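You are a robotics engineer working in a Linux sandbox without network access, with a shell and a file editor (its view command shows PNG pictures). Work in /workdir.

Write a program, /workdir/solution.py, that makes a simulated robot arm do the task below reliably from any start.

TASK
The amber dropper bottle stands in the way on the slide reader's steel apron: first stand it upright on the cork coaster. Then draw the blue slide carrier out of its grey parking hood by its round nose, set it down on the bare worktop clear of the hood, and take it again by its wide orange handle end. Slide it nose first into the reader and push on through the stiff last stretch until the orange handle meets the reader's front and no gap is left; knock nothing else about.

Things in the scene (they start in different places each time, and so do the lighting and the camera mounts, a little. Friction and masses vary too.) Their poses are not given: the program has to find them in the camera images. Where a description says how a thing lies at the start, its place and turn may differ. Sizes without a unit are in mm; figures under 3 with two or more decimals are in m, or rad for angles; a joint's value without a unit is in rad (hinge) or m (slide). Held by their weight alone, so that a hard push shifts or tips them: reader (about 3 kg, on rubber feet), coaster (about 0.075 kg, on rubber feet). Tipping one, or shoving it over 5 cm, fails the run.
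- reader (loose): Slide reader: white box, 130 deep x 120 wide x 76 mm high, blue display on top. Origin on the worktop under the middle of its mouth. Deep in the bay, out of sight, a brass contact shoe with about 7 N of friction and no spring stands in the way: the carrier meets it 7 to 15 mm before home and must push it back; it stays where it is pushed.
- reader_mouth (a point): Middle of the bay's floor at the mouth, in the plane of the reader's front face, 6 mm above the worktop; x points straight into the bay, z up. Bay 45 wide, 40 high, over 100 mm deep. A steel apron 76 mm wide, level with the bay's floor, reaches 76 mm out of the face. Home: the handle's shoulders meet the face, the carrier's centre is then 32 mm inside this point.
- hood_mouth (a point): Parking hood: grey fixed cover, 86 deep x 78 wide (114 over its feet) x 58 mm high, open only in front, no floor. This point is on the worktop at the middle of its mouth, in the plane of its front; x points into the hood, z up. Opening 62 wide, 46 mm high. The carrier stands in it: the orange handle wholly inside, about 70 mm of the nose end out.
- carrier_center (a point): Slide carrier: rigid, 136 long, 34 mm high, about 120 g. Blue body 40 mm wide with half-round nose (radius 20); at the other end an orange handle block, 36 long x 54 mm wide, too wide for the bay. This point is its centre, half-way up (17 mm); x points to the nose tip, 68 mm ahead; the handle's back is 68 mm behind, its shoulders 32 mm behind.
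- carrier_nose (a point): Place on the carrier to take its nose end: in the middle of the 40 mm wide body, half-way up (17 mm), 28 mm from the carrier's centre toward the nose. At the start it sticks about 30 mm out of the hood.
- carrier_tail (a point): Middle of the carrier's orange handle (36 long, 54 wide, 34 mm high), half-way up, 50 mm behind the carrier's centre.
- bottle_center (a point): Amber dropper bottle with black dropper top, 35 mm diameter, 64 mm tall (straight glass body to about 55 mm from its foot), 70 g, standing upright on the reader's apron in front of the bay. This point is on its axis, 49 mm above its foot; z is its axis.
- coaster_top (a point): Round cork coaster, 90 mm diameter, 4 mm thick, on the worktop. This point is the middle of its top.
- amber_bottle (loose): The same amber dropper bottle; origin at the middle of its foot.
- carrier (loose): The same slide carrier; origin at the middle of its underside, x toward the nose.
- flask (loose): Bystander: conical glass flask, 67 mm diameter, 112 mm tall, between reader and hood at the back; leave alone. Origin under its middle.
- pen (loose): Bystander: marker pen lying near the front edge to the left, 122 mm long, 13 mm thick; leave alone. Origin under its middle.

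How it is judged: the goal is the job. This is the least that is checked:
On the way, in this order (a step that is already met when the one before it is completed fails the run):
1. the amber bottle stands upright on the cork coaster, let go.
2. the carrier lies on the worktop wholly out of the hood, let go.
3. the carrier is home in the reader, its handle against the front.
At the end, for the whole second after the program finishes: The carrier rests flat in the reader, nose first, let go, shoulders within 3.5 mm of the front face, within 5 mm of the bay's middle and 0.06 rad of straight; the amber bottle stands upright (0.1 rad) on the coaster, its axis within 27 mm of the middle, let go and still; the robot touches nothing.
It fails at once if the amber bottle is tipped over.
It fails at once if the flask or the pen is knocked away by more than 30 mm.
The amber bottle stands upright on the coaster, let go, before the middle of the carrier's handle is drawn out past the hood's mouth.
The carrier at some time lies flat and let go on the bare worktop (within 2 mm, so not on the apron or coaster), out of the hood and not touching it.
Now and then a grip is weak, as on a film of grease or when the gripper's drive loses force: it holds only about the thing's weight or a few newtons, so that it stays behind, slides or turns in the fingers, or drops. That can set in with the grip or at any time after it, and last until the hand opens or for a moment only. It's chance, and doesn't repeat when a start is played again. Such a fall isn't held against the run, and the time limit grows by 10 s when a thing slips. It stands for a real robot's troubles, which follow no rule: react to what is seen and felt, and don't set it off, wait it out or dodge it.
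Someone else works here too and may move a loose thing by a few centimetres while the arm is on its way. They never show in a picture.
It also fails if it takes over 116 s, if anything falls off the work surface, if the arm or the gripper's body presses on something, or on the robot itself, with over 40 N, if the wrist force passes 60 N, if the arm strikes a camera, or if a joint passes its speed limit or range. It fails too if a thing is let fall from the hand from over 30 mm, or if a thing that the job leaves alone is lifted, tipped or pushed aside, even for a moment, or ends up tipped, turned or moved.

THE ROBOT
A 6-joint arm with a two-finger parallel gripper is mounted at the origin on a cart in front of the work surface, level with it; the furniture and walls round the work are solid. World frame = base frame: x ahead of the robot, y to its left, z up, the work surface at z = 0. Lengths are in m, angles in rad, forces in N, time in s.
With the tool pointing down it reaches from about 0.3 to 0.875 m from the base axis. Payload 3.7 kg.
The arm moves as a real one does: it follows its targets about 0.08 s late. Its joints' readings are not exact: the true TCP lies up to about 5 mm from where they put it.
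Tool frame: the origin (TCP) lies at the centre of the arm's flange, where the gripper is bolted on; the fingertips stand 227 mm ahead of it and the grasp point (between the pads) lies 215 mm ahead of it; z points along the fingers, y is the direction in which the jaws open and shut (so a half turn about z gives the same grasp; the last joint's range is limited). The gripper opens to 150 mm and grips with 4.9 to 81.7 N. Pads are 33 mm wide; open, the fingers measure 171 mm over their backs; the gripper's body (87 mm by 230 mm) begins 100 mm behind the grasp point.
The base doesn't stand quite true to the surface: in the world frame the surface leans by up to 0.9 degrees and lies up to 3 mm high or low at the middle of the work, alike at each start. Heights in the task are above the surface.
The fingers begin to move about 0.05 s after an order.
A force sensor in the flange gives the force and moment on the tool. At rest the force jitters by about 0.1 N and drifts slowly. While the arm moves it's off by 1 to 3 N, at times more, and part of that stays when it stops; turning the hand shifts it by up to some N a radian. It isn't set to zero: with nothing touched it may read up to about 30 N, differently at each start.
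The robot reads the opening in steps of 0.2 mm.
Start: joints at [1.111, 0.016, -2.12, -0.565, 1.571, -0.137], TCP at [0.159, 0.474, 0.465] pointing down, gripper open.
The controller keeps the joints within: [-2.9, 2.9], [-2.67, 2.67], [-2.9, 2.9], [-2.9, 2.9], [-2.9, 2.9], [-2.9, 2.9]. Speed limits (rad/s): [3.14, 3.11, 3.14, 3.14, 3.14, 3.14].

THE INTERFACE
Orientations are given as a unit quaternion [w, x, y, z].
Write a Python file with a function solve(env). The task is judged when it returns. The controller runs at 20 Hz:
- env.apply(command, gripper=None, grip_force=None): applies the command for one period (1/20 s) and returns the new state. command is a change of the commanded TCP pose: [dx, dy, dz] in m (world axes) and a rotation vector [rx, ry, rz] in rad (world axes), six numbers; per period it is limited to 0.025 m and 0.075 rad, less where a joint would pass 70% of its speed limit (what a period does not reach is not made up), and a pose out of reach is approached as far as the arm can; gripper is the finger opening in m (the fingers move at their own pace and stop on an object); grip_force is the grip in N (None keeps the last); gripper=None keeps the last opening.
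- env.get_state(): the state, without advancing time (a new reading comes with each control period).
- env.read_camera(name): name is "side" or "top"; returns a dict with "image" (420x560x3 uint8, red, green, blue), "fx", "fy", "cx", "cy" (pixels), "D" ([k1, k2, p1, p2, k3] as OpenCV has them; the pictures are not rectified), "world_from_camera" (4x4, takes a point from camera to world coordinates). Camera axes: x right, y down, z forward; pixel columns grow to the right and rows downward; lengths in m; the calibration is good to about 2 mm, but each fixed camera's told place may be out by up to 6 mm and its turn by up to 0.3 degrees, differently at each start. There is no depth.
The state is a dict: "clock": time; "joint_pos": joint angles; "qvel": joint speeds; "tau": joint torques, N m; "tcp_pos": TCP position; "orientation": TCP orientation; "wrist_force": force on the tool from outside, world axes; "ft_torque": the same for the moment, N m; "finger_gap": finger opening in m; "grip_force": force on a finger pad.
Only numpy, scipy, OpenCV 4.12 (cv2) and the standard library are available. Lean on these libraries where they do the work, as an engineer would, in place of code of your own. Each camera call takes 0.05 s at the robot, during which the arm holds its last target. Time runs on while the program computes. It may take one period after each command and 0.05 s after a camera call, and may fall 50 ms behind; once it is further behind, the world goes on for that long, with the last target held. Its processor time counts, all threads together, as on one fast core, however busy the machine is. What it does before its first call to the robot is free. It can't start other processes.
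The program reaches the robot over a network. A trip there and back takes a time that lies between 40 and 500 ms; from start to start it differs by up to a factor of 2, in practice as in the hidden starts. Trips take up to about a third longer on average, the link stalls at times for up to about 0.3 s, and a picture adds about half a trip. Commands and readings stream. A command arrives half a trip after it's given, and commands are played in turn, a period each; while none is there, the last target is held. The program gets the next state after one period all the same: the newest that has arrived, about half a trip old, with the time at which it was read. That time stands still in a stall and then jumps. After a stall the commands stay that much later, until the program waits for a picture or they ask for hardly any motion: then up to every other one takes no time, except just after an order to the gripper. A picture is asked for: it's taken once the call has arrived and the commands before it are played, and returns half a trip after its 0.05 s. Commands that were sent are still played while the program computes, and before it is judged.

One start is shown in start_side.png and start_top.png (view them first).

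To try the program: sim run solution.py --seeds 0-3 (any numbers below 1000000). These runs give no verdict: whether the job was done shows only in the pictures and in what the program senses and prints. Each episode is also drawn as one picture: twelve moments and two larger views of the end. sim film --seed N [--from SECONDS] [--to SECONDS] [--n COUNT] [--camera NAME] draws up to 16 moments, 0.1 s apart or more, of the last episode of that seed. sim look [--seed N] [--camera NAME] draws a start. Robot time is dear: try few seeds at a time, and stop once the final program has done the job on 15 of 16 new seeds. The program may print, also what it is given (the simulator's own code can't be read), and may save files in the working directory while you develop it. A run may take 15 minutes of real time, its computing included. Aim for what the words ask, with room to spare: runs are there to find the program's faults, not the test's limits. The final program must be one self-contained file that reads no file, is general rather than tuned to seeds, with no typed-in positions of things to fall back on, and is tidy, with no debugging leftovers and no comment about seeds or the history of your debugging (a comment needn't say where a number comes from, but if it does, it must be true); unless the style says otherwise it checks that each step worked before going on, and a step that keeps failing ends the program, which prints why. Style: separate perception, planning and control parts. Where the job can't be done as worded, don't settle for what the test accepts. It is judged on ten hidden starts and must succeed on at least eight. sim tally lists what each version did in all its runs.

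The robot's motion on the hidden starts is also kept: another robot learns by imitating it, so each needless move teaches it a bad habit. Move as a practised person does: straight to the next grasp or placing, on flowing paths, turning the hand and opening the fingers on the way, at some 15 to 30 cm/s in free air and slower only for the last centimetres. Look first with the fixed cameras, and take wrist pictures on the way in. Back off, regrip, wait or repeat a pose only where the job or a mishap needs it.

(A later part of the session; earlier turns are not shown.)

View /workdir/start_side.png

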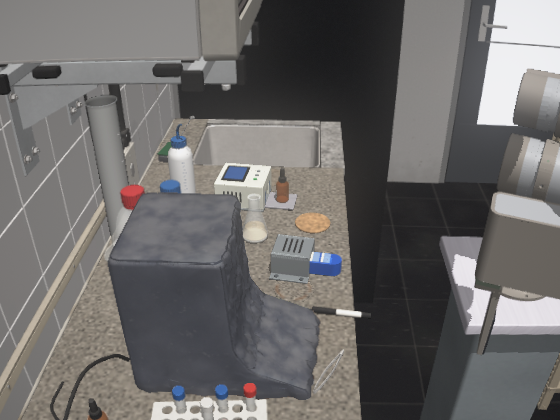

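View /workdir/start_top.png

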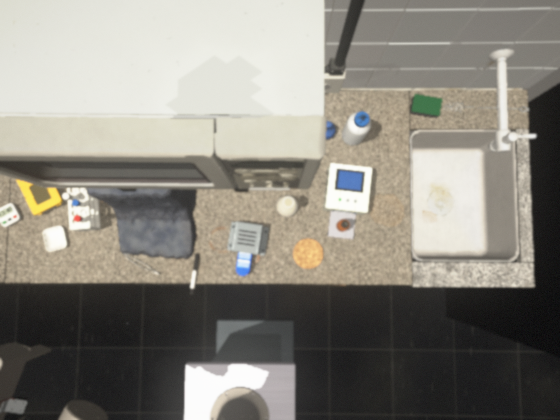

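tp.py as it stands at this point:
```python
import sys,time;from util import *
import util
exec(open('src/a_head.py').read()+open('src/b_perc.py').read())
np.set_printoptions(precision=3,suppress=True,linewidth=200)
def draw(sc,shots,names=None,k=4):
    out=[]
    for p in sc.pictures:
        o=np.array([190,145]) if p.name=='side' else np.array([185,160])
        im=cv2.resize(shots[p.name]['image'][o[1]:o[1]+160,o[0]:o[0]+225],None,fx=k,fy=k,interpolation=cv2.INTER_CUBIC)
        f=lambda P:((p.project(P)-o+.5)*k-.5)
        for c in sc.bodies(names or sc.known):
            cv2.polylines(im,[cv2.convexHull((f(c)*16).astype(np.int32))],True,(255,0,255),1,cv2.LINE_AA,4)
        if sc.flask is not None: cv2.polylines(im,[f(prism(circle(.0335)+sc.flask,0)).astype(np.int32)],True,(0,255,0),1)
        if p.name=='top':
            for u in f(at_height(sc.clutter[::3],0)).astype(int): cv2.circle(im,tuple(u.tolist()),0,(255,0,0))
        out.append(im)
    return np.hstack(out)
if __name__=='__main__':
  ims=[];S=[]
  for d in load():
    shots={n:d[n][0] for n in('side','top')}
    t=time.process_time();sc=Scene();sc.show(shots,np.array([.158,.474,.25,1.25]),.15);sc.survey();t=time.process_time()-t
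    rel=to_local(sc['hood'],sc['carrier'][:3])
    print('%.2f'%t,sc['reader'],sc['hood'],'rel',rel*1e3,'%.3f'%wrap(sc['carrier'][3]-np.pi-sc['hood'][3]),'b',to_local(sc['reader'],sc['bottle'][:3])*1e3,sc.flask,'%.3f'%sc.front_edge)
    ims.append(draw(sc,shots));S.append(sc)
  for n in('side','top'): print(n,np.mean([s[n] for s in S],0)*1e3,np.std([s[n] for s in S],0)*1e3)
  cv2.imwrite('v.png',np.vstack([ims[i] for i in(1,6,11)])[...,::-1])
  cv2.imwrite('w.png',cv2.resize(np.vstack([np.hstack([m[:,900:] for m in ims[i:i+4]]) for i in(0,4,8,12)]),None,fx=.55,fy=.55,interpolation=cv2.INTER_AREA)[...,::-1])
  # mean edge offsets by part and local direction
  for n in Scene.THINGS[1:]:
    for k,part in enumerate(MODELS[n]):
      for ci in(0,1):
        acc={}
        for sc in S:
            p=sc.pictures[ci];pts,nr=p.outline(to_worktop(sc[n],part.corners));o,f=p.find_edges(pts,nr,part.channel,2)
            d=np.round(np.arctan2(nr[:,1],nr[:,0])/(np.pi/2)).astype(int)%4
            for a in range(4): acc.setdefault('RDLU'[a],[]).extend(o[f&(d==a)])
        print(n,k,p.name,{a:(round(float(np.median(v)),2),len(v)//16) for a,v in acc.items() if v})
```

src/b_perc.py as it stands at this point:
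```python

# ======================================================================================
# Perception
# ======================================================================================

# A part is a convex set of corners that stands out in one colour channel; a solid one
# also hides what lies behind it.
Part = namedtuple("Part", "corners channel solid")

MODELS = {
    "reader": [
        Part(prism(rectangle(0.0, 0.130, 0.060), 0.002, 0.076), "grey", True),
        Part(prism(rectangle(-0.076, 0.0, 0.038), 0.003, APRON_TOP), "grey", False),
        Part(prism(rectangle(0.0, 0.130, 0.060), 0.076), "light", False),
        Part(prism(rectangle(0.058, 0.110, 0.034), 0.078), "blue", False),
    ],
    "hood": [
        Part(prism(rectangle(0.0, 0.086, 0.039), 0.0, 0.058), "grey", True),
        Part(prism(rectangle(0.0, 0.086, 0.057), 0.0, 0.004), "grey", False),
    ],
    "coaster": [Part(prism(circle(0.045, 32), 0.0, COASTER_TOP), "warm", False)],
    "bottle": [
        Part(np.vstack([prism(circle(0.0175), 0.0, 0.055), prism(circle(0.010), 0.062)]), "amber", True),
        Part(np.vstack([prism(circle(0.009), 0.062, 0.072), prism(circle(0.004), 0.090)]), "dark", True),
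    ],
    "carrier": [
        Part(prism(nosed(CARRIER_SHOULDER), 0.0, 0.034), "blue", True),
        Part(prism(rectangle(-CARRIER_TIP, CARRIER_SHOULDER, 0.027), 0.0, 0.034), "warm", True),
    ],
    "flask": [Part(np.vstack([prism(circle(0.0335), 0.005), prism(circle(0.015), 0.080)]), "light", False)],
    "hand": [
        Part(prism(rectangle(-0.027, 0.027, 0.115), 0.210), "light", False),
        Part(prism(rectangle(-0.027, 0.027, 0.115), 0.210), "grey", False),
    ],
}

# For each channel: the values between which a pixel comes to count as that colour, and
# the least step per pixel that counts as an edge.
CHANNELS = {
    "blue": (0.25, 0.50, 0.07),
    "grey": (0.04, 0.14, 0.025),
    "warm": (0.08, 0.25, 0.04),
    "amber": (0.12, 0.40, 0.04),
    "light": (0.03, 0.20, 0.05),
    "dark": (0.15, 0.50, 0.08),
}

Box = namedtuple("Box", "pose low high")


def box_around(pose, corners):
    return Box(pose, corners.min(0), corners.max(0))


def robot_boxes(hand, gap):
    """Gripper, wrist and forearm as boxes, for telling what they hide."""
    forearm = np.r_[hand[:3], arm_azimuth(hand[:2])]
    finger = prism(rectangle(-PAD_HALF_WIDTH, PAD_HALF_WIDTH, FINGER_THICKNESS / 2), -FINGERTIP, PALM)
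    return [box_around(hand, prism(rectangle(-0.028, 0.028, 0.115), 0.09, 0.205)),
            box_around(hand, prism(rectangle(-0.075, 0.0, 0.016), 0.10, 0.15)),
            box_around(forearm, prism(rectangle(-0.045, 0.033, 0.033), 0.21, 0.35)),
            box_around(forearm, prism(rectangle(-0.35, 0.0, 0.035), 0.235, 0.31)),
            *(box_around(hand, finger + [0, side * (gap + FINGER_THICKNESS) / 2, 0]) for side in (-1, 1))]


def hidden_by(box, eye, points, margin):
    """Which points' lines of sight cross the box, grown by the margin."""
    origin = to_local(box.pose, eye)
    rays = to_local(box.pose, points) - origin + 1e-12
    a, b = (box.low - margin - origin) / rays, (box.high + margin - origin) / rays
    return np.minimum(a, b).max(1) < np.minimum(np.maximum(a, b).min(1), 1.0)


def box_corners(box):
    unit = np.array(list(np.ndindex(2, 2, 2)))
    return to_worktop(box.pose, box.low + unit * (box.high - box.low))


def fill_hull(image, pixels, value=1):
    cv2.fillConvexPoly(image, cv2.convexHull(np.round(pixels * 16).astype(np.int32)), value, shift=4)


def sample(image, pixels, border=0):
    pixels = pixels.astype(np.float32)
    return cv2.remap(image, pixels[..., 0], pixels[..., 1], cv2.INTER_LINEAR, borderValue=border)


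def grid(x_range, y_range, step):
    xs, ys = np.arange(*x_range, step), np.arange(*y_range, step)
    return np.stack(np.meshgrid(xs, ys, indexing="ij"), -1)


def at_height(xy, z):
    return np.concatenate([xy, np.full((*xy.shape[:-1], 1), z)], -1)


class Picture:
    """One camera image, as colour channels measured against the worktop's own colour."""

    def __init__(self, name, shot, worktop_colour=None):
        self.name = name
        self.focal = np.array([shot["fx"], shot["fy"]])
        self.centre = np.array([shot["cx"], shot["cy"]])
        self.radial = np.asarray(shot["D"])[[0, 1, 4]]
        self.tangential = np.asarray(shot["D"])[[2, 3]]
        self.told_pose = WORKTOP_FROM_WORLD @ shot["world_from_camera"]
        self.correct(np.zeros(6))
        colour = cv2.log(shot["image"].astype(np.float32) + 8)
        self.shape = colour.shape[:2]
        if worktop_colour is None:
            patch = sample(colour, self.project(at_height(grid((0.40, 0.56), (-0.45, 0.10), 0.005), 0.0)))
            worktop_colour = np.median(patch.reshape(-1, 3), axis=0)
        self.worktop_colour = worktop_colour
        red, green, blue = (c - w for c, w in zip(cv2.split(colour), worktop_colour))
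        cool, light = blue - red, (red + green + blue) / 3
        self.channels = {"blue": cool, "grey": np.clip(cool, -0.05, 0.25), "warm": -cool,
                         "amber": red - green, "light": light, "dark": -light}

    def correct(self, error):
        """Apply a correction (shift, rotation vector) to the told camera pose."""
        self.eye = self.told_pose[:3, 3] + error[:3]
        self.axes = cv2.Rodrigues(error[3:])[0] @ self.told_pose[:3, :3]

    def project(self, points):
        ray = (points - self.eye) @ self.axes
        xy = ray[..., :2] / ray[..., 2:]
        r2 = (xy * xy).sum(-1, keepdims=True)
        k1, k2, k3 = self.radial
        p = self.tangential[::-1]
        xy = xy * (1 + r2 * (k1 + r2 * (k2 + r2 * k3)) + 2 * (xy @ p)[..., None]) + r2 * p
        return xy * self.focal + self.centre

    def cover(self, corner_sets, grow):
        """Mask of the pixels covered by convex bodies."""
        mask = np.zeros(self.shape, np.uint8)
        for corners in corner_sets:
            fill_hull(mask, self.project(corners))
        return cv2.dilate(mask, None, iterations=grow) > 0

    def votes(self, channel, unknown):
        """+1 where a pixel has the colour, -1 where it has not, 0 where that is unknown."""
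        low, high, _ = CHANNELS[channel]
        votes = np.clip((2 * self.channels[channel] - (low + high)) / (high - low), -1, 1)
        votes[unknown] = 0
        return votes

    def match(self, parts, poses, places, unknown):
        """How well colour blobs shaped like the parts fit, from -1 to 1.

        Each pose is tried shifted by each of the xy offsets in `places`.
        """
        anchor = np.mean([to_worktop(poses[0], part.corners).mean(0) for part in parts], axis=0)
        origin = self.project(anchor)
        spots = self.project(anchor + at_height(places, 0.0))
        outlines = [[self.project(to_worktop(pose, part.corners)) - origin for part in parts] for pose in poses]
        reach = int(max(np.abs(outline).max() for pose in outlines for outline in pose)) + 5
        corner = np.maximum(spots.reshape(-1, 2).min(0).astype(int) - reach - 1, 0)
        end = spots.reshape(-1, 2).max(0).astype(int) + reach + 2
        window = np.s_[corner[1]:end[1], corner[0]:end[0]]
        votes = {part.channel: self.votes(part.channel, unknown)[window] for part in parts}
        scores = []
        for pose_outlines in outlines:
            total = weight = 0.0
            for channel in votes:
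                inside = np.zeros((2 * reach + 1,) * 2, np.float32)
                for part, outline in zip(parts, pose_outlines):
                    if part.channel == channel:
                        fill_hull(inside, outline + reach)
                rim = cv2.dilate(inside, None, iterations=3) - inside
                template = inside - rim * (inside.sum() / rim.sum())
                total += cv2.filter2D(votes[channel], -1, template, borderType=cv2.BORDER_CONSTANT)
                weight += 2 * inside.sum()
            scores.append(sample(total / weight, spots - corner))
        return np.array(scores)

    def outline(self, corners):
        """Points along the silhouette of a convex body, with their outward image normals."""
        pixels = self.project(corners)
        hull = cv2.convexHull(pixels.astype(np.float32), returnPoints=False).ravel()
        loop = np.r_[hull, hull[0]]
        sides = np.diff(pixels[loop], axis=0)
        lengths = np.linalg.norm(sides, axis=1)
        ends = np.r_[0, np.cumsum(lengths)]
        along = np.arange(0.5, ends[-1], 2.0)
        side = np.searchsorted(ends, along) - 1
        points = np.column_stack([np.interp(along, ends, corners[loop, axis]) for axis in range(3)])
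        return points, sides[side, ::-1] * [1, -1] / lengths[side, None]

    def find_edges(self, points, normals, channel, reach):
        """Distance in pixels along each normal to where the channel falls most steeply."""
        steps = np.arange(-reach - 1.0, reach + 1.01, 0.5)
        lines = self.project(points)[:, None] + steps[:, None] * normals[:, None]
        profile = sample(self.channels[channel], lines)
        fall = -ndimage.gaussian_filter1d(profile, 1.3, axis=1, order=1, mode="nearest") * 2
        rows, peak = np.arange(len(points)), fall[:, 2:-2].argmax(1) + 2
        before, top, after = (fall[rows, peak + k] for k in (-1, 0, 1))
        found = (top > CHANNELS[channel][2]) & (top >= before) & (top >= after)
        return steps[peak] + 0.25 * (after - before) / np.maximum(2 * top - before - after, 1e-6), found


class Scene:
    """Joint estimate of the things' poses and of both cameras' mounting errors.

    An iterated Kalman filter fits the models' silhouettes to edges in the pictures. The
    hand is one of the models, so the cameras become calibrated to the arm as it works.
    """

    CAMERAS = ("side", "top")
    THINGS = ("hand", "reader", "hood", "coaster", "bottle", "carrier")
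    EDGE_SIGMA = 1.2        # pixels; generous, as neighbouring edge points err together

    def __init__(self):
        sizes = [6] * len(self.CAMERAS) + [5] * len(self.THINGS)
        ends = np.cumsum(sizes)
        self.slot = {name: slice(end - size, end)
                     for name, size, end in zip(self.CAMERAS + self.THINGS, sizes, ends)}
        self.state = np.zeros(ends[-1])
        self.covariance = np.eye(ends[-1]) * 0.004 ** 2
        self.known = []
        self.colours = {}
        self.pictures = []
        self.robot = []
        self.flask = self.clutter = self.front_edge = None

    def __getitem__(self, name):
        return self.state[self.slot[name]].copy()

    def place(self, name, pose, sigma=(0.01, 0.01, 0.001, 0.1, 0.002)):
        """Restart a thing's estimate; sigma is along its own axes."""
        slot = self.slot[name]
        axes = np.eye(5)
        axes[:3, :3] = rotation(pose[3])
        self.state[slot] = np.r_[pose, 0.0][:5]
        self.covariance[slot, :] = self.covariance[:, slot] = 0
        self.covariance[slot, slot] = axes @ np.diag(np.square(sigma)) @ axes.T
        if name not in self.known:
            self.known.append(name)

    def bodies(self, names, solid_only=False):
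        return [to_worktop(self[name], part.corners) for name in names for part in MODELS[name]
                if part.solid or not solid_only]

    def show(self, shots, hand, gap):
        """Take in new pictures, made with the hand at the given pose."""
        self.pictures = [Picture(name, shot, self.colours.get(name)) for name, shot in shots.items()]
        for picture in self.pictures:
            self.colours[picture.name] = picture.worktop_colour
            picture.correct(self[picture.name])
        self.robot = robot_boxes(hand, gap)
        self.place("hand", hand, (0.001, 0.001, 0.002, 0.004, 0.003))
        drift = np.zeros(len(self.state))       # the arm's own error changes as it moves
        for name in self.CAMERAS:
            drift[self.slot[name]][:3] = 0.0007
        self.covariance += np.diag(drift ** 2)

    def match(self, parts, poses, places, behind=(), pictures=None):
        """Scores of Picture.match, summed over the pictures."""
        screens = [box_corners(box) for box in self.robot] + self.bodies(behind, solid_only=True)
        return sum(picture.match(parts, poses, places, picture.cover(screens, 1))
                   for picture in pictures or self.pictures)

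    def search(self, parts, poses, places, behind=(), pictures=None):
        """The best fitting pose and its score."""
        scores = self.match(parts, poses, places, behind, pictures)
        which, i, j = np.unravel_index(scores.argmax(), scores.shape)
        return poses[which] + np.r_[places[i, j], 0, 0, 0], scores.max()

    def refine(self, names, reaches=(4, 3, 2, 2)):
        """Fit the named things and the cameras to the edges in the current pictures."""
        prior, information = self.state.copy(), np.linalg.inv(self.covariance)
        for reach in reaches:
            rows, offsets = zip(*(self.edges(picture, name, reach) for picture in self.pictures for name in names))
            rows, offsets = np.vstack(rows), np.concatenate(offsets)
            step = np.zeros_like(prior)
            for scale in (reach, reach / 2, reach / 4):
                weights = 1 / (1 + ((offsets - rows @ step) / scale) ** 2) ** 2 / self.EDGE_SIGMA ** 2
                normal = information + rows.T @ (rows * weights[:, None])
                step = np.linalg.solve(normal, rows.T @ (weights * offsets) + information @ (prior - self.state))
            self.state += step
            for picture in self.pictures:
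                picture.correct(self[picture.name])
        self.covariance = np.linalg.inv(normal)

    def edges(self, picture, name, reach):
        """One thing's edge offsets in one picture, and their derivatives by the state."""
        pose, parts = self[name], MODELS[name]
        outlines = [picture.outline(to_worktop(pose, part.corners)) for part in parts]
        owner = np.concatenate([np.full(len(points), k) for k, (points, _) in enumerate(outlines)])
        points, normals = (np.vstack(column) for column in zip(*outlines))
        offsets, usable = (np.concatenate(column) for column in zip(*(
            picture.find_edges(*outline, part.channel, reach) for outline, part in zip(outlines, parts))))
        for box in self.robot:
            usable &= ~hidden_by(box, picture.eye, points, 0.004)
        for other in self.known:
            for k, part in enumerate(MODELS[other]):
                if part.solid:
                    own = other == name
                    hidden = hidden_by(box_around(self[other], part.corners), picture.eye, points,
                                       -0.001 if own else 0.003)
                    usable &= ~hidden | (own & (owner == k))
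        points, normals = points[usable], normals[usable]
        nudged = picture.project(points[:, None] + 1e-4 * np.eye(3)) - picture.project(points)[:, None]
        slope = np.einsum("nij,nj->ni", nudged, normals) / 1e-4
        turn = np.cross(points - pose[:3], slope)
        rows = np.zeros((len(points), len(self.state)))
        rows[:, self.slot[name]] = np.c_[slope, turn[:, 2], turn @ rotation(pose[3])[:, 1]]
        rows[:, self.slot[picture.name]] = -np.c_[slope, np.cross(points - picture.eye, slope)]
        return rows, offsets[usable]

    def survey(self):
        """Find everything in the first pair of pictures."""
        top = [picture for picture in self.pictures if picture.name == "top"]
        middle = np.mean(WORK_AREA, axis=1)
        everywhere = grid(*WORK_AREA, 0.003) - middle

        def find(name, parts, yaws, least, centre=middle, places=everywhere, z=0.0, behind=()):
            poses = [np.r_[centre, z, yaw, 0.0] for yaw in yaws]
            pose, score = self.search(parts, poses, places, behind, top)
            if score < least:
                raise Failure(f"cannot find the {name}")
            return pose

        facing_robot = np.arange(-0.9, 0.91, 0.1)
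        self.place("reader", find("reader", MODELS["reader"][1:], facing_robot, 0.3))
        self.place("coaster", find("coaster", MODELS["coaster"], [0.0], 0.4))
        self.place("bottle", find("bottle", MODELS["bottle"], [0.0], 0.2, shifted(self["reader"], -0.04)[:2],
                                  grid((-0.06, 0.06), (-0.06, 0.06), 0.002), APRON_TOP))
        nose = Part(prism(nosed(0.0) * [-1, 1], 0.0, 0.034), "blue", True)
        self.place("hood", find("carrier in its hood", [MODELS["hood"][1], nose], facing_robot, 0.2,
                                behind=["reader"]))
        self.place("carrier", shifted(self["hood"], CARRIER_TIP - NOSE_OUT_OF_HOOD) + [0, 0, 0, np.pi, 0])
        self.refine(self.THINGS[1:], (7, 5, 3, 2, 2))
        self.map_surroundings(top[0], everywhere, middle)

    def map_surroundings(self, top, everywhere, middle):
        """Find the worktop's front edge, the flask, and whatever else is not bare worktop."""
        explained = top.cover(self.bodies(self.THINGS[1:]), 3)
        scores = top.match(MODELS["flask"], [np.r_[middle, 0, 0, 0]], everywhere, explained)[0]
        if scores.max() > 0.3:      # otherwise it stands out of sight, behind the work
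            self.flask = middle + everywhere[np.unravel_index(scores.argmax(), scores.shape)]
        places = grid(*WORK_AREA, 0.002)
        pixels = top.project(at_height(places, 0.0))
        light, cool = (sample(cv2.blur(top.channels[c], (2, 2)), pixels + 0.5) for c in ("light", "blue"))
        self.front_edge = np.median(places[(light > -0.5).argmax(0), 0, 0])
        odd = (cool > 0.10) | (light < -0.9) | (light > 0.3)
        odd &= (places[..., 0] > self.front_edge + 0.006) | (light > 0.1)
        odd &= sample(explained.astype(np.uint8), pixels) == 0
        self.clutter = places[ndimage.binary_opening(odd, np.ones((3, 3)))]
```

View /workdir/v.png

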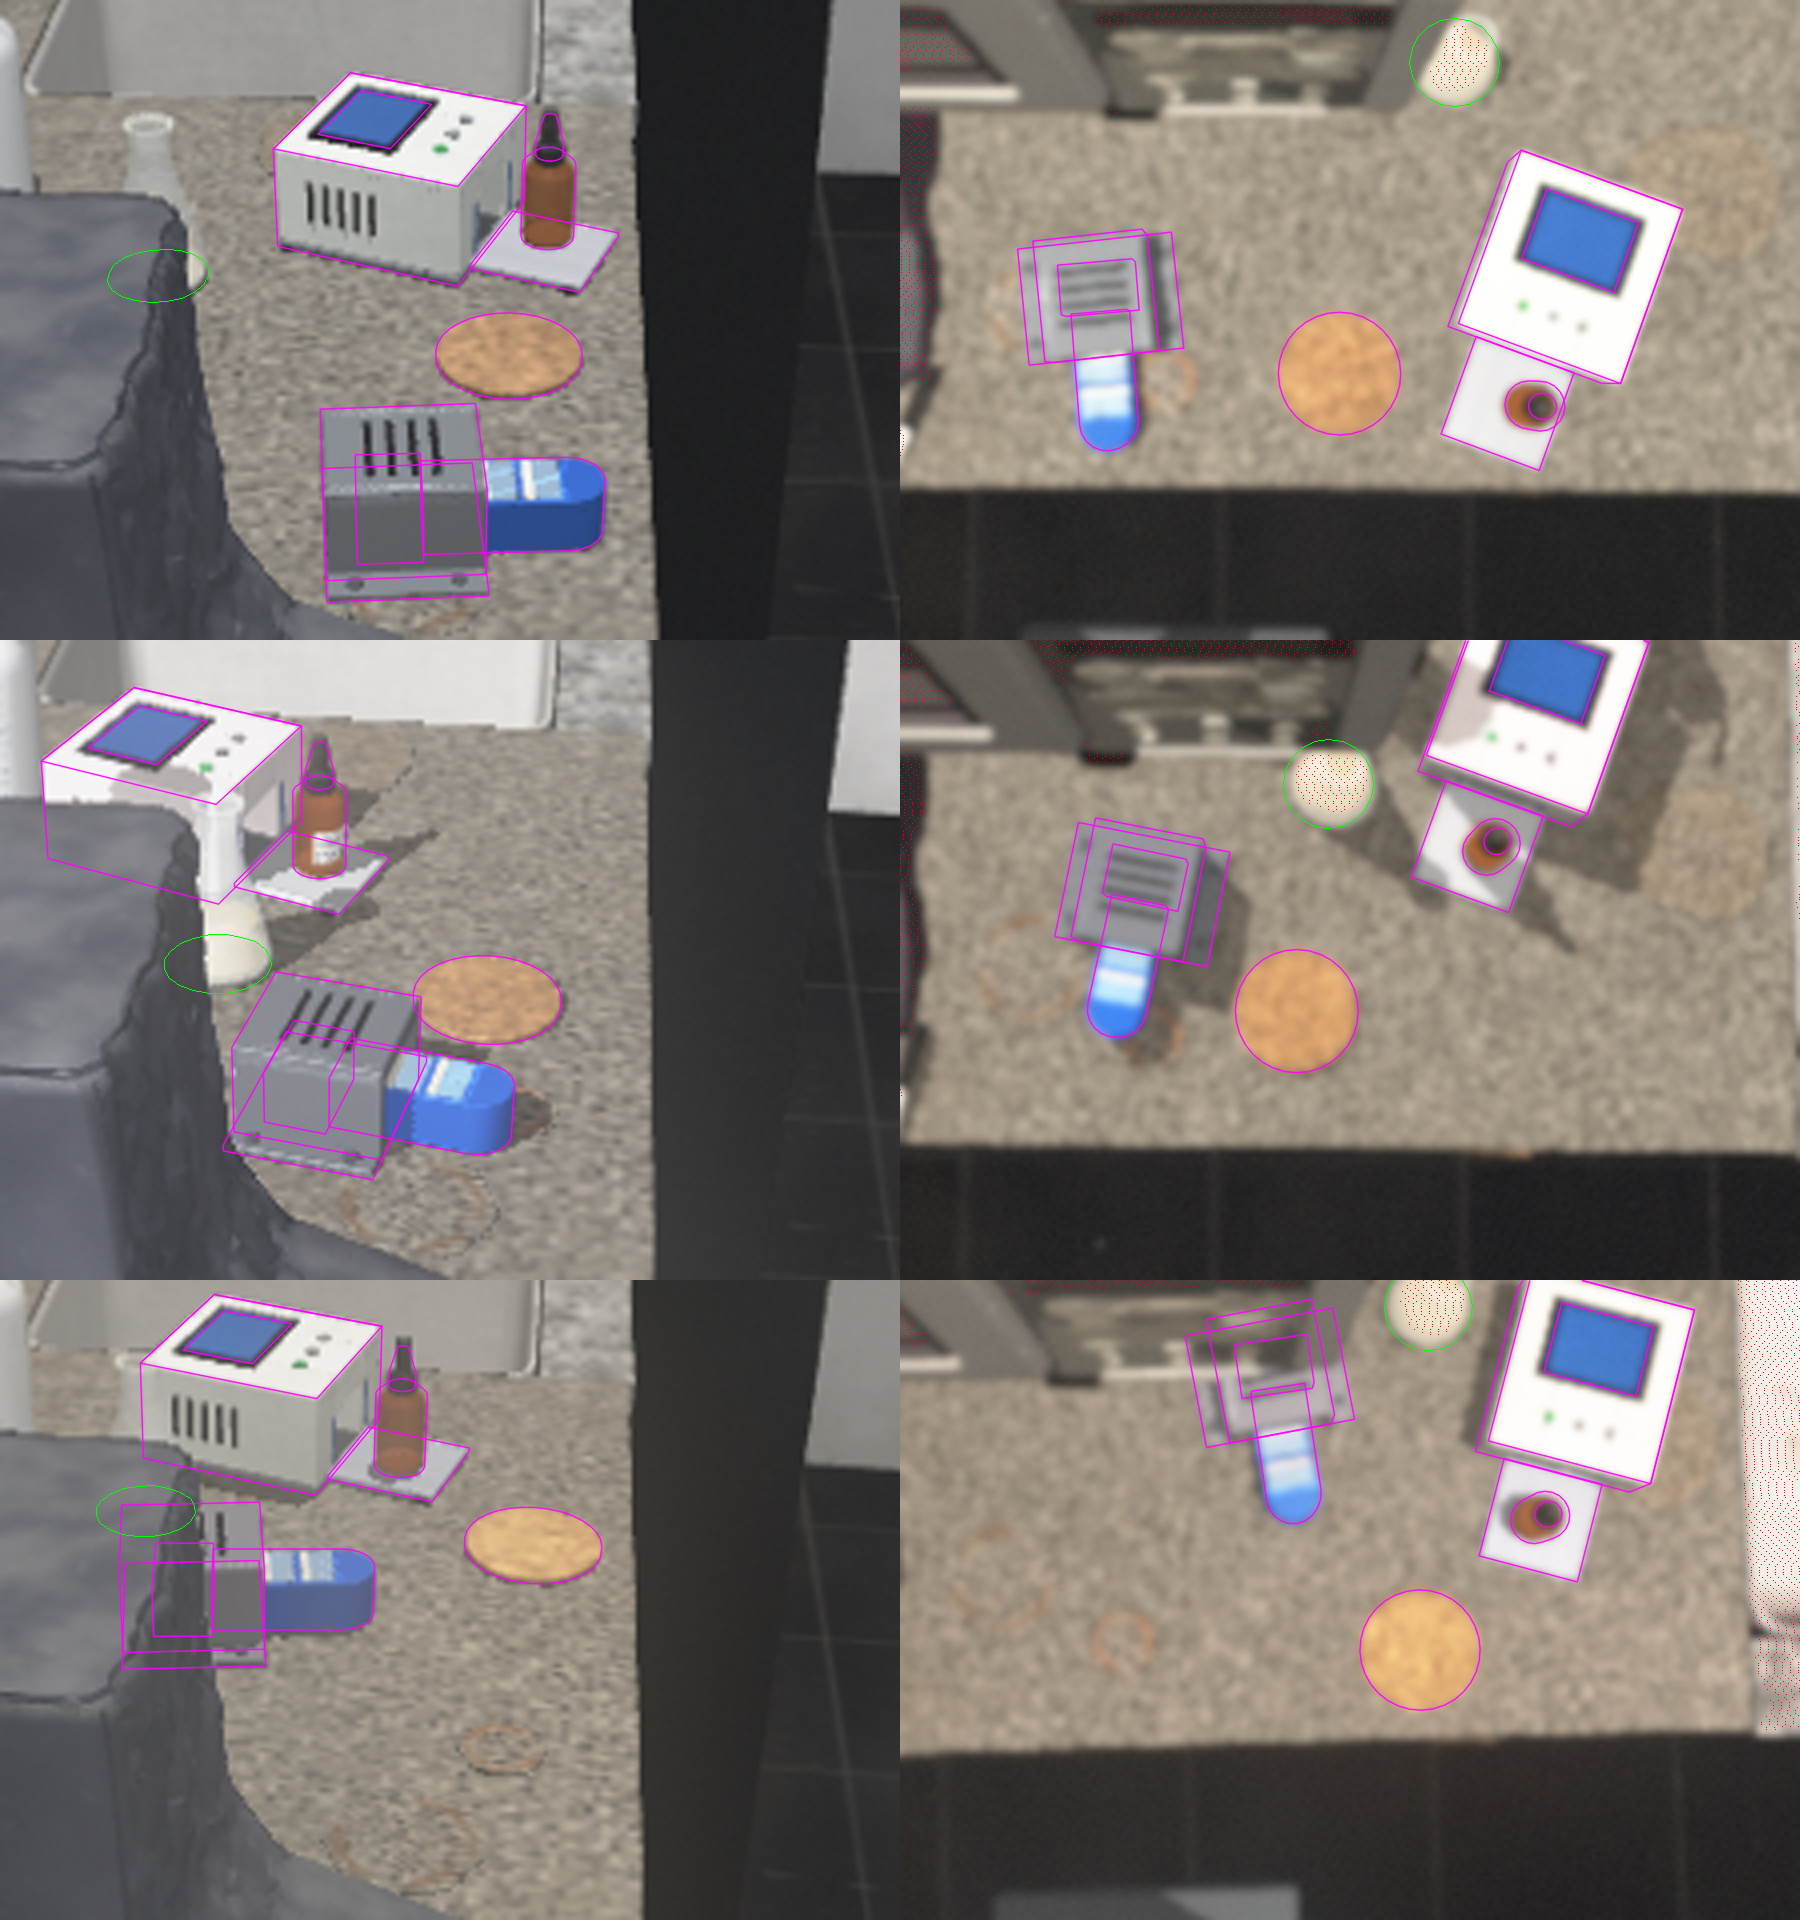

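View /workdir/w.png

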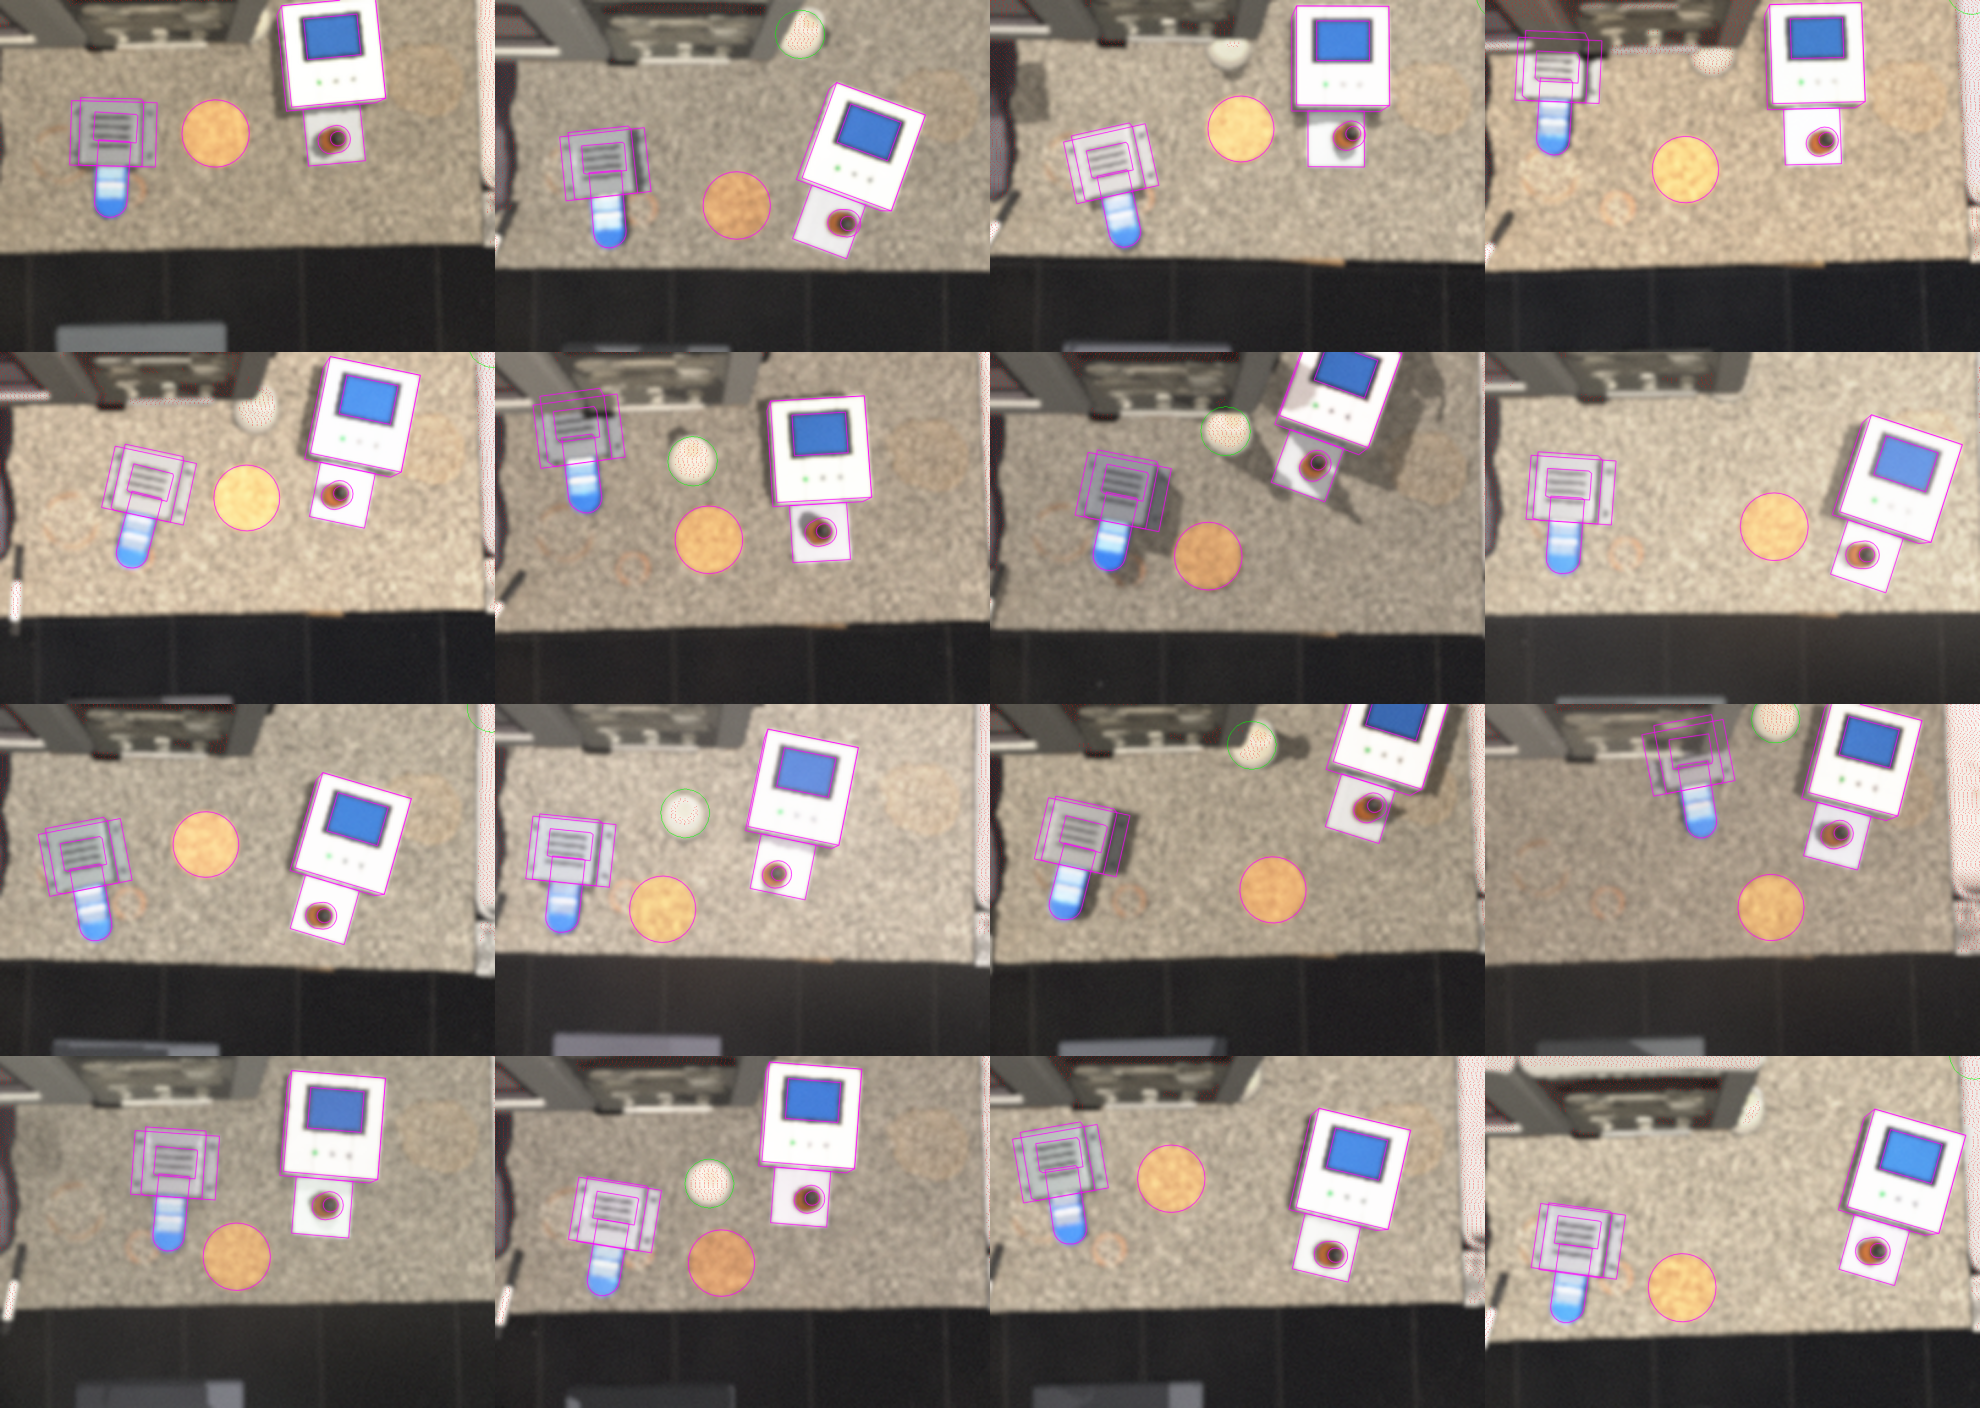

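```bash
cd /workdir; cat > prof.py <<'E'
from tp import *
import cProfile,pstats
d=load()[3];shots={n:d[n][0] for n in('side','top')}
def f():
    sc=Scene();sc.show(shots,np.array([.158,.474,.25,1.25]),.15);sc.survey()
f();cProfile.run('f()','p.out');pstats.Stats('p.out').sort_stats('tottime').print_stats(14)
E
OMP_NUM_THREADS=1 python3 prof.py | cut -c1-150
cat > t.py <<'E'
import numpy as np,cv2,time
def solve(env):
    a=np.random.rand(300,300).astype(np.float32);k=np.random.rand(61,61).astype(np.float32)
    c0=env.get_state()['clock'];t=time.process_time()
    for i in range(100): cv2.filter2D(a,-1,k)
    t=time.process_time()-t
    for i in range(10): s=env.apply([0]*6)
    print(t,s['clock']-c0)
E
sim run t.py --seeds 0
```

```text
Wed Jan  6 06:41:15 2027    p.out

         54908 function calls in 1.989 seconds

   Ordered by: internal time
   List reduced from 245 to 14 due to restriction <14>

   ncalls  tottime  percall  cumtime  percall filename:lineno(function)
       99    1.747    0.018    1.747    0.018 {filter2D}
        5    0.037    0.007    1.858    0.372 <string>:248(match)
      468    0.029    0.000    0.034    0.000 <string>:225(project)
     2932    0.026    0.000    0.026    0.000 {method 'reduce' of 'numpy.ufunc' objects}
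      156    0.016    0.000    0.016    0.000 {remap}
      104    0.008    0.000    0.008    0.000 {dilate}
      600    0.007    0.000    0.025    0.000 <string>:167(hidden_by)
      632    0.006    0.000    0.006    0.000 {method 'astype' of 'numpy.ndarray' objects}
     1512    0.006    0.000    0.008    0.000 <string>:59(rotation)
       50    0.005    0.000    0.085    0.002 <string>:385(edges)
        2    0.005    0.003    0.017    0.008 <string>:201(__init__)
     1200    0.005    0.000    0.011    0.000 <string>:68(to_local)
      110    0.005    0.000    0.019    0.000 <string>:290(find_edges)


seed 0: ran (2.89 s, 1.02 s of it while the program computed)
  peaks (forces smoothed over 0.04 s; joint_speed as a share of its limit): {'wrist_N': 0.02, 'joint_speed': 0.0}
  printed:
    1.961938559 1.4583
seed 0 drawn, picture: /workdir/pics/film_18_0.png
1 run
```

```bash
cd /workdir; python3 - <<'E'
s=open('src/b_perc.py').read()
def rep(a,b):
    global s
    assert a in s,a
    s=s.replace(a,b)
rep('''        corner = np.maximum(spots.reshape(-1, 2).min(0).astype(int) - reach - 1, 0)
        end = spots.reshape(-1, 2).max(0).astype(int) + reach + 2
        window = np.s_[corner[1]:end[1], corner[0]:end[0]]
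        votes = {part.channel: self.votes(part.channel, unknown)[window] for part in parts}
''','''        corner = np.floor(spots.reshape(-1, 2).min(0))
        size = np.ptp(spots.reshape(-1, 2), axis=0) + 2 * reach + 3
        window = np.stack(np.meshgrid(np.arange(size[0]), np.arange(size[1])), -1) + corner - reach
        votes = {part.channel: self.votes(part.channel, window, unknown) for part in parts}
''')
rep('''cv2.filter2D(votes[channel], -1, template, borderType=cv2.BORDER_CONSTANT)''','cv2.matchTemplate(votes[channel], template, cv2.TM_CCORR)')
rep('''    def votes(self, channel, unknown):''','''    def votes(self, channel, pixels, unknown):''')
rep('''        votes = np.clip((2 * self.channels[channel] - (low + high)) / (high - low), -1, 1)
        votes[unknown] = 0
        return votes
''','''        votes = np.clip((2 * sample(self.channels[channel], pixels) - (low + high)) / (high - low), -1, 1)
        return votes * (sample(unknown, pixels, border=1) == 0)
''')
rep("return cv2.dilate(mask, None, iterations=grow) > 0","return cv2.dilate(mask, None, iterations=grow)")
rep("sample(explained.astype(np.uint8), pixels)","sample(explained, pixels)")
rep('''        scores = top.match(MODELS["flask"], [np.r_[middle, 0, 0, 0]], everywhere, explained)[0]
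        if scores.max() > 0.3:      # otherwise it stands out of sight, behind the work
            self.flask = middle + everywhere[np.unravel_index(scores.argmax(), scores.shape)]
''','''        between = grid((0.48, 0.72), (self["reader"][1] - 0.02, self["hood"][1] + 0.04), 0.003)
        scores = top.match(MODELS["flask"], [np.r_[middle, 0, 0, 0]], between - middle, explained)[0]
        if scores.max() > 0.25:     # otherwise it stands out of sight, behind the work
            self.flask = between[np.unravel_index(scores.argmax(), scores.shape)]
''')
rep("self.map_surroundings(top[0], everywhere, middle)","self.map_surroundings(top[0], middle)")
rep("top, everywhere, middle)","top, middle)")
rep("(cool > 0.10) | (light < -0.9)","(cool > 0.08) | (light < -0.7)")
rep("[6] * len(self.CAMERAS)","[6 + len(CHANNELS)] * len(self.CAMERAS)")
rep('''        self.covariance = np.eye(ends[-1]) * 0.004 ** 2
''','''        self.covariance = np.eye(ends[-1])
        for name in self.CAMERAS:       # shift, turn, and the pixels by which each colour bleeds
            sigma = [0.004] * 3 + [0.003] * 3 + [0.4] * len(CHANNELS)
            self.covariance[self.slot[name], self.slot[name]] = np.diag(np.square(sigma))
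''')
rep("cv2.Rodrigues(error[3:])","cv2.Rodrigues(error[3:6])")
rep('''-np.c_[slope, np.cross(points - picture.eye, slope)]
        return rows, offsets[usable]''','''np.c_[-slope, -np.cross(points - picture.eye, slope), bleed]
        return rows, offsets[usable] - bleed @ self[picture.name][6:]''')
rep('''        rows = np.zeros((len(points)''','''        bleed = np.array([[part.channel == channel for channel in CHANNELS] for part in parts])[owner[usable]]
        rows = np.zeros((len(points)''')
rep('''{"blue": cool,''','''{"blue": np.minimum(cool, BLUECLIP),''')
rep("rectangle(0.0, 0.086, 0.057), 0.0, 0.004","rectangle(0.0, 0.086, 0.057), 0.0, 0.004")
rep("rectangle(0.058, 0.110, 0.034), 0.078","rectangle(0.0585, 0.1105, 0.0345), 0.079")
rep("prism(circle(0.0175), 0.0, 0.055), prism(circle(0.010), 0.062)","prism(circle(0.0175), 0.001, 0.053), prism(circle(0.010), 0.060)")
rep("prism(circle(0.009), 0.062, 0.072), prism(circle(0.004), 0.090)","prism(circle(0.009), 0.061, 0.072), prism(circle(0.004), 0.091)")
open('src/b_perc.py','w').write(s)
E
for c in 9 0.7 0.5; do echo "== $c"; sed "s/^import sys,time/BLUECLIP=$c\nimport sys,time/" tp.py > tp2.py; OMP_NUM_THREADS=1 python3 tp2.py > o.txt; head -16 o.txt | sed -E 's/.*rel \[[^]]*\] //' | awk '{printf "%s ",$1}'; echo; grep -A1 -e ^side -e ^top o.txt; grep -e 'carrier 0' -e 'reader 3' o.txt; done; cat o.txt
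```

```text
== 9
-0.034 -0.026 -0.014 -0.023 -0.039 -0.003 -0.013 -0.002 -0.017 0.003 -0.023 -0.038 -0.027 -0.005 -0.027 0.003 
side [  -0.26     1.413    0.761    0.1     -0.233   -0.779  -88.853 -101.792  -39.815 -336.457  119.25   113.808] [  2.15    1.446   1.748   1.768   1.258   1.66   26.749 123.529  65.33   69.219  73.119  30.643]
top [   0.229   -0.49    -1.922    0.041   -0.042    0.517   18.455  201.505  189.818 -435.715  368.29    71.379] [  0.782   0.595   0.759   0.458   0.558   1.13   50.972  60.989 136.139  52.566  81.654  44.534]
reader 0 side {'R': (-0.31, 15), 'D': (-0.01, 16), 'L': (-0.23, 11), 'U': (0.1, 10)}
reader 3 side {'R': (-0.32, 6), 'D': (-0.04, 10), 'L': (0.35, 5), 'U': (0.27, 10)}
reader 3 top {'R': (0.02, 9), 'D': (-0.11, 12), 'L': (0.08, 9), 'U': (-0.04, 12)}
carrier 0 side {'R': (-0.07, 9), 'D': (-0.28, 15), 'U': (-0.25, 14)}
carrier 0 top {'R': (0.08, 11), 'D': (0.09, 5), 'L': (0.49, 11)}
== 0.7
-0.014 -0.017 0.000 -0.010 -0.023 0.004 -0.005 0.006 -0.008 0.013 -0.011 -0.021 -0.011 0.006 -0.016 0.007 
side [  -0.286    1.451    0.805    0.074   -0.263   -0.759    2.023 -101.251  -38.052 -337.533  120.097  114.003] [  2.169   1.438   1.761   1.776   1.27    1.65   50.055 123.832  63.718  69.627  70.262  31.044]
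top [   0.295   -0.563   -2.238    0.019   -0.051    0.464  333.408  198.373  186.759 -435.9    363.622   72.988] [  0.788   0.587   0.773   0.452   0.566   1.149  89.545  61.448 135.557  53.472  80.879  43.542]
reader 0 side {'R': (-0.31, 15), 'D': (-0.02, 16), 'L': (-0.23, 11), 'U': (0.11, 10)}
reader 3 side {'R': (-0.16, 6), 'D': (0.12, 10), 'L': (0.56, 5), 'U': (0.38, 10)}
reader 3 top {'R': (0.47, 9), 'D': (0.33, 12), 'L': (0.52, 9), 'U': (0.4, 12)}
carrier 0 side {'R': (-0.02, 9), 'D': (-0.17, 15), 'U': (-0.1, 14)}
carrier 0 top {'R': (0.36, 11), 'D': (0.44, 5), 'L': (0.47, 11)}
== 0.5
-0.015 -0.013 -0.001 -0.012 -0.023 0.005 -0.010 0.007 -0.012 0.009 -0.018 -0.001 -0.004 0.004 -0.024 -0.002 
side [  -0.296    1.445    0.854    0.088   -0.273   -0.731   73.16  -102.883  -37.298 -338.419  119.522  116.043] [  2.182   1.416   1.762   1.78    1.258   1.646  39.092 123.261  65.075  68.533  68.924  30.995]
top [   0.327   -0.567   -2.372    0.035   -0.063    0.427  502.368  195.641  184.271 -433.927  362.115   72.468] [  0.791   0.58    0.753   0.439   0.567   1.14   62.012  61.54  136.239  54.401  81.839  44.474]
reader 0 side {'R': (-0.31, 15), 'D': (-0.03, 16), 'L': (-0.22, 11), 'U': (0.13, 10)}
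reader 3 side {'R': (-0.04, 6), 'D': (0.31, 10), 'L': (0.64, 5), 'U': (0.48, 10)}
reader 3 top {'R': (0.65, 9), 'D': (0.52, 12), 'L': (0.75, 9), 'U': (0.58, 12)}
carrier 0 side {'R': (0.04, 9), 'D': (-0.1, 15), 'U': (-0.04, 14)}
carrier 0 top {'R': (0.53, 11), 'D': (0.63, 5), 'L': (0.6, 11)}
0.48 [ 0.564 -0.298 -0.     0.074 -0.   ] [ 0.491 -0.004 -0.    -0.046 -0.   ] rel [-0.46  -1.236  0.358] -0.015 b [-45.523   5.074   6.335] None 0.380
0.46 [ 0.481 -0.294 -0.001 -0.348  0.   ] [ 0.479  0.014  0.     0.114 -0.   ] rel [-0.913  1.517 -0.009] -0.013 b [-34.577 -12.713   6.582] [ 0.699 -0.245] 0.384
0.47 [ 0.588 -0.296 -0.001  0.004  0.   ] [ 0.471 -0.    -0.     0.234 -0.   ] rel [-4.618  0.046  0.29 ] -0.001 b [-35.579 -11.87    6.794] [ 0.672 -0.145] 0.388
0.42 [ 0.586 -0.302 -0.    -0.001 -0.   ] [ 0.606  0.045 -0.    -0.068 -0.   ] rel [-6.131  0.392  0.206] -0.012 b [-48.723  -8.691   6.346] [ 0.66 -0.16] 0.380
0.27 [ 0.575 -0.32  -0.    -0.225 -0.   ] [ 0.514 -0.038 -0.    -0.23  -0.   ] rel [-5.058  0.896  0.618] -0.023 b [-42.5    11.089   6.291] [ 0.663 -0.199] 0.382
0.27 [ 0.539 -0.275 -0.001  0.037  0.   ] [ 0.603  0.039 -0.     0.102 -0.   ] rel [-1.634  0.42   0.396] 0.005 b [-38.695   4.13    6.568] [ 0.6   -0.109] 0.380
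0.27 [ 0.636 -0.283  0.    -0.338 -0.   ] [ 0.52  -0.015 -0.    -0.185 -0.   ] rel [3.071 0.057 0.181] -0.010 b [-39.639  -5.758   5.94 ] [ 0.645 -0.159] 0.378
0.27 [ 0.49  -0.36  -0.001 -0.33   0.   ] [ 0.502  0.049 -0.    -0.074 -0.   ] rel [-1.557  1.739  0.578] 0.007 b [-40.258  10.419   6.519] None 0.380
0.42 [ 0.496 -0.303 -0.    -0.262  0.   ] [ 0.481  0.027 -0.     0.222 -0.   ] rel [-4.231  0.881  0.219] -0.012 b [-47.992   6.128   6.396] None 0.382
0.38 [ 0.544 -0.252  0.    -0.183 -0.   ] [ 0.478  0.049 -0.    -0.083 -0.   ] rel [0.425 0.01  0.39 ] 0.009 b [-51.906  10.319   5.575] [ 0.576 -0.11 ] 0.382
0.35 [ 0.619 -0.36  -0.    -0.332 -0.   ] [ 0.513  0.045  0.    -0.246 -0.   ] rel [-4.569 -0.698  0.003] -0.018 b [-38.119  -7.269   6.186] [ 0.675 -0.203] 0.388
0.35 [ 0.578 -0.355 -0.    -0.286  0.   ] [ 0.613 -0.15  -0.     0.165  0.   ] rel [-2.444  0.128  0.215] -0.001 b [-39.87    5.595   6.529] [ 0.708 -0.264] 0.380
0.37 [ 0.55  -0.276 -0.    -0.103  0.   ] [ 0.53  -0.071 -0.    -0.088 -0.   ] rel [-5.656  1.213  0.263] -0.004 b [-37.014  -1.737   6.444] [ 0.48  -0.065] 0.384
0.38 [ 0.57  -0.261  0.    -0.09  -0.   ] [ 0.469  0.003 -0.001 -0.174  0.   ] rel [ 0.926 -0.119  0.449] 0.004 b [-42.311  -7.363   5.555] [ 0.552 -0.134] 0.382
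0.51 [ 0.498 -0.329 -0.    -0.249  0.   ] [ 0.536  0.027 -0.     0.161 -0.   ] rel [ 1.686 -0.378  0.51 ] -0.024 b [-46.745  -2.766   6.31 ] [0.492 0.017] 0.384
0.36 [ 0.519 -0.386 -0.001 -0.315  0.   ] [ 0.463  0.026 -0.    -0.165 -0.   ] rel [2.997 0.55  0.351] -0.002 b [-42.727   6.109   6.717] None 0.378
side [  -0.296    1.445    0.854    0.088   -0.273   -0.731   73.16  -102.883  -37.298 -338.419  119.522  116.043] [  2.182   1.416   1.762   1.78    1.258   1.646  39.092 123.261  65.075  68.533  68.924  30.995]
top [   0.327   -0.567   -2.372    0.035   -0.063    0.427  502.368  195.641  184.271 -433.927  362.115   72.468] [  0.791   0.58    0.753   0.439   0.567   1.14   62.012  61.54  136.239  54.401  81.839  44.474]
reader 0 side {'R': (-0.31, 15), 'D': (-0.03, 16), 'L': (-0.22, 11), 'U': (0.13, 10)}
reader 0 top {'R': (0.33, 22), 'D': (-0.54, 9), 'L': (-0.27, 22), 'U': (0.21, 21)}
reader 1 side {'R': (0.08, 8), 'D': (0.44, 13), 'L': (1.02, 3), 'U': (0.32, 8)}
reader 1 top {'R': (0.58, 12), 'D': (0.55, 13), 'L': (0.45, 12), 'U': (1.28, 1)}
reader 2 side {'R': (0.04, 11), 'D': (0.25, 22), 'L': (-0.05, 8), 'U': (0.17, 25)}
reader 2 top {'R': (0.44, 22), 'D': (0.38, 21), 'L': (0.61, 23), 'U': (0.34, 21)}
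reader 3 side {'R': (-0.04, 6), 'D': (0.31, 10), 'L': (0.64, 5), 'U': (0.48, 10)}
reader 3 top {'R': (0.65, 9), 'D': (0.52, 12), 'L': (0.75, 9), 'U': (0.58, 12)}
hood 0 side {'R': (-0.34, 11), 'D': (1.3, 0), 'L': (-0.32, 15), 'U': (-0.34, 16)}
hood 0 top {'R': (-0.33, 1), 'D': (-0.26, 6), 'L': (0.09, 0), 'U': (0.06, 11)}
hood 1 side {'R': (-0.3, 6), 'D': (-0.36, 12), 'L': (-0.14, 5), 'U': (0.47, 1)}
hood 1 top {'R': (0.17, 13), 'D': (-0.01, 10), 'L': (0.17, 13), 'U': (1.44, 15)}
coaster 0 side {'R': (-0.02, 6), 'D': (-0.16, 14), 'L': (-0.1, 5), 'U': (0.01, 17)}
coaster 0 top {'R': (0.16, 11), 'D': (0.22, 11), 'L': (0.29, 12), 'U': (0.19, 11)}
bottle 0 side {'R': (-0.49, 9), 'D': (-0.69, 6), 'L': (-0.49, 9), 'U': (-0.81, 2)}
bottle 0 top {'R': (-1.01, 4), 'D': (-0.91, 6), 'L': (-0.83, 4), 'U': (-0.91, 6)}
bottle 1 side {'R': (0.24, 5), 'D': (0.71, 3), 'L': (0.16, 5), 'U': (0.58, 1)}
bottle 1 top {'R': (0.28, 2), 'D': (1.21, 2), 'L': (0.14, 2), 'U': (0.83, 3)}
carrier 0 side {'R': (0.04, 9), 'D': (-0.1, 15), 'U': (-0.04, 14)}
carrier 0 top {'R': (0.53, 11), 'D': (0.63, 5), 'L': (0.6, 11)}
carrier 1 side {'D': (-0.26, 0)}
carrier 1 top {}
```

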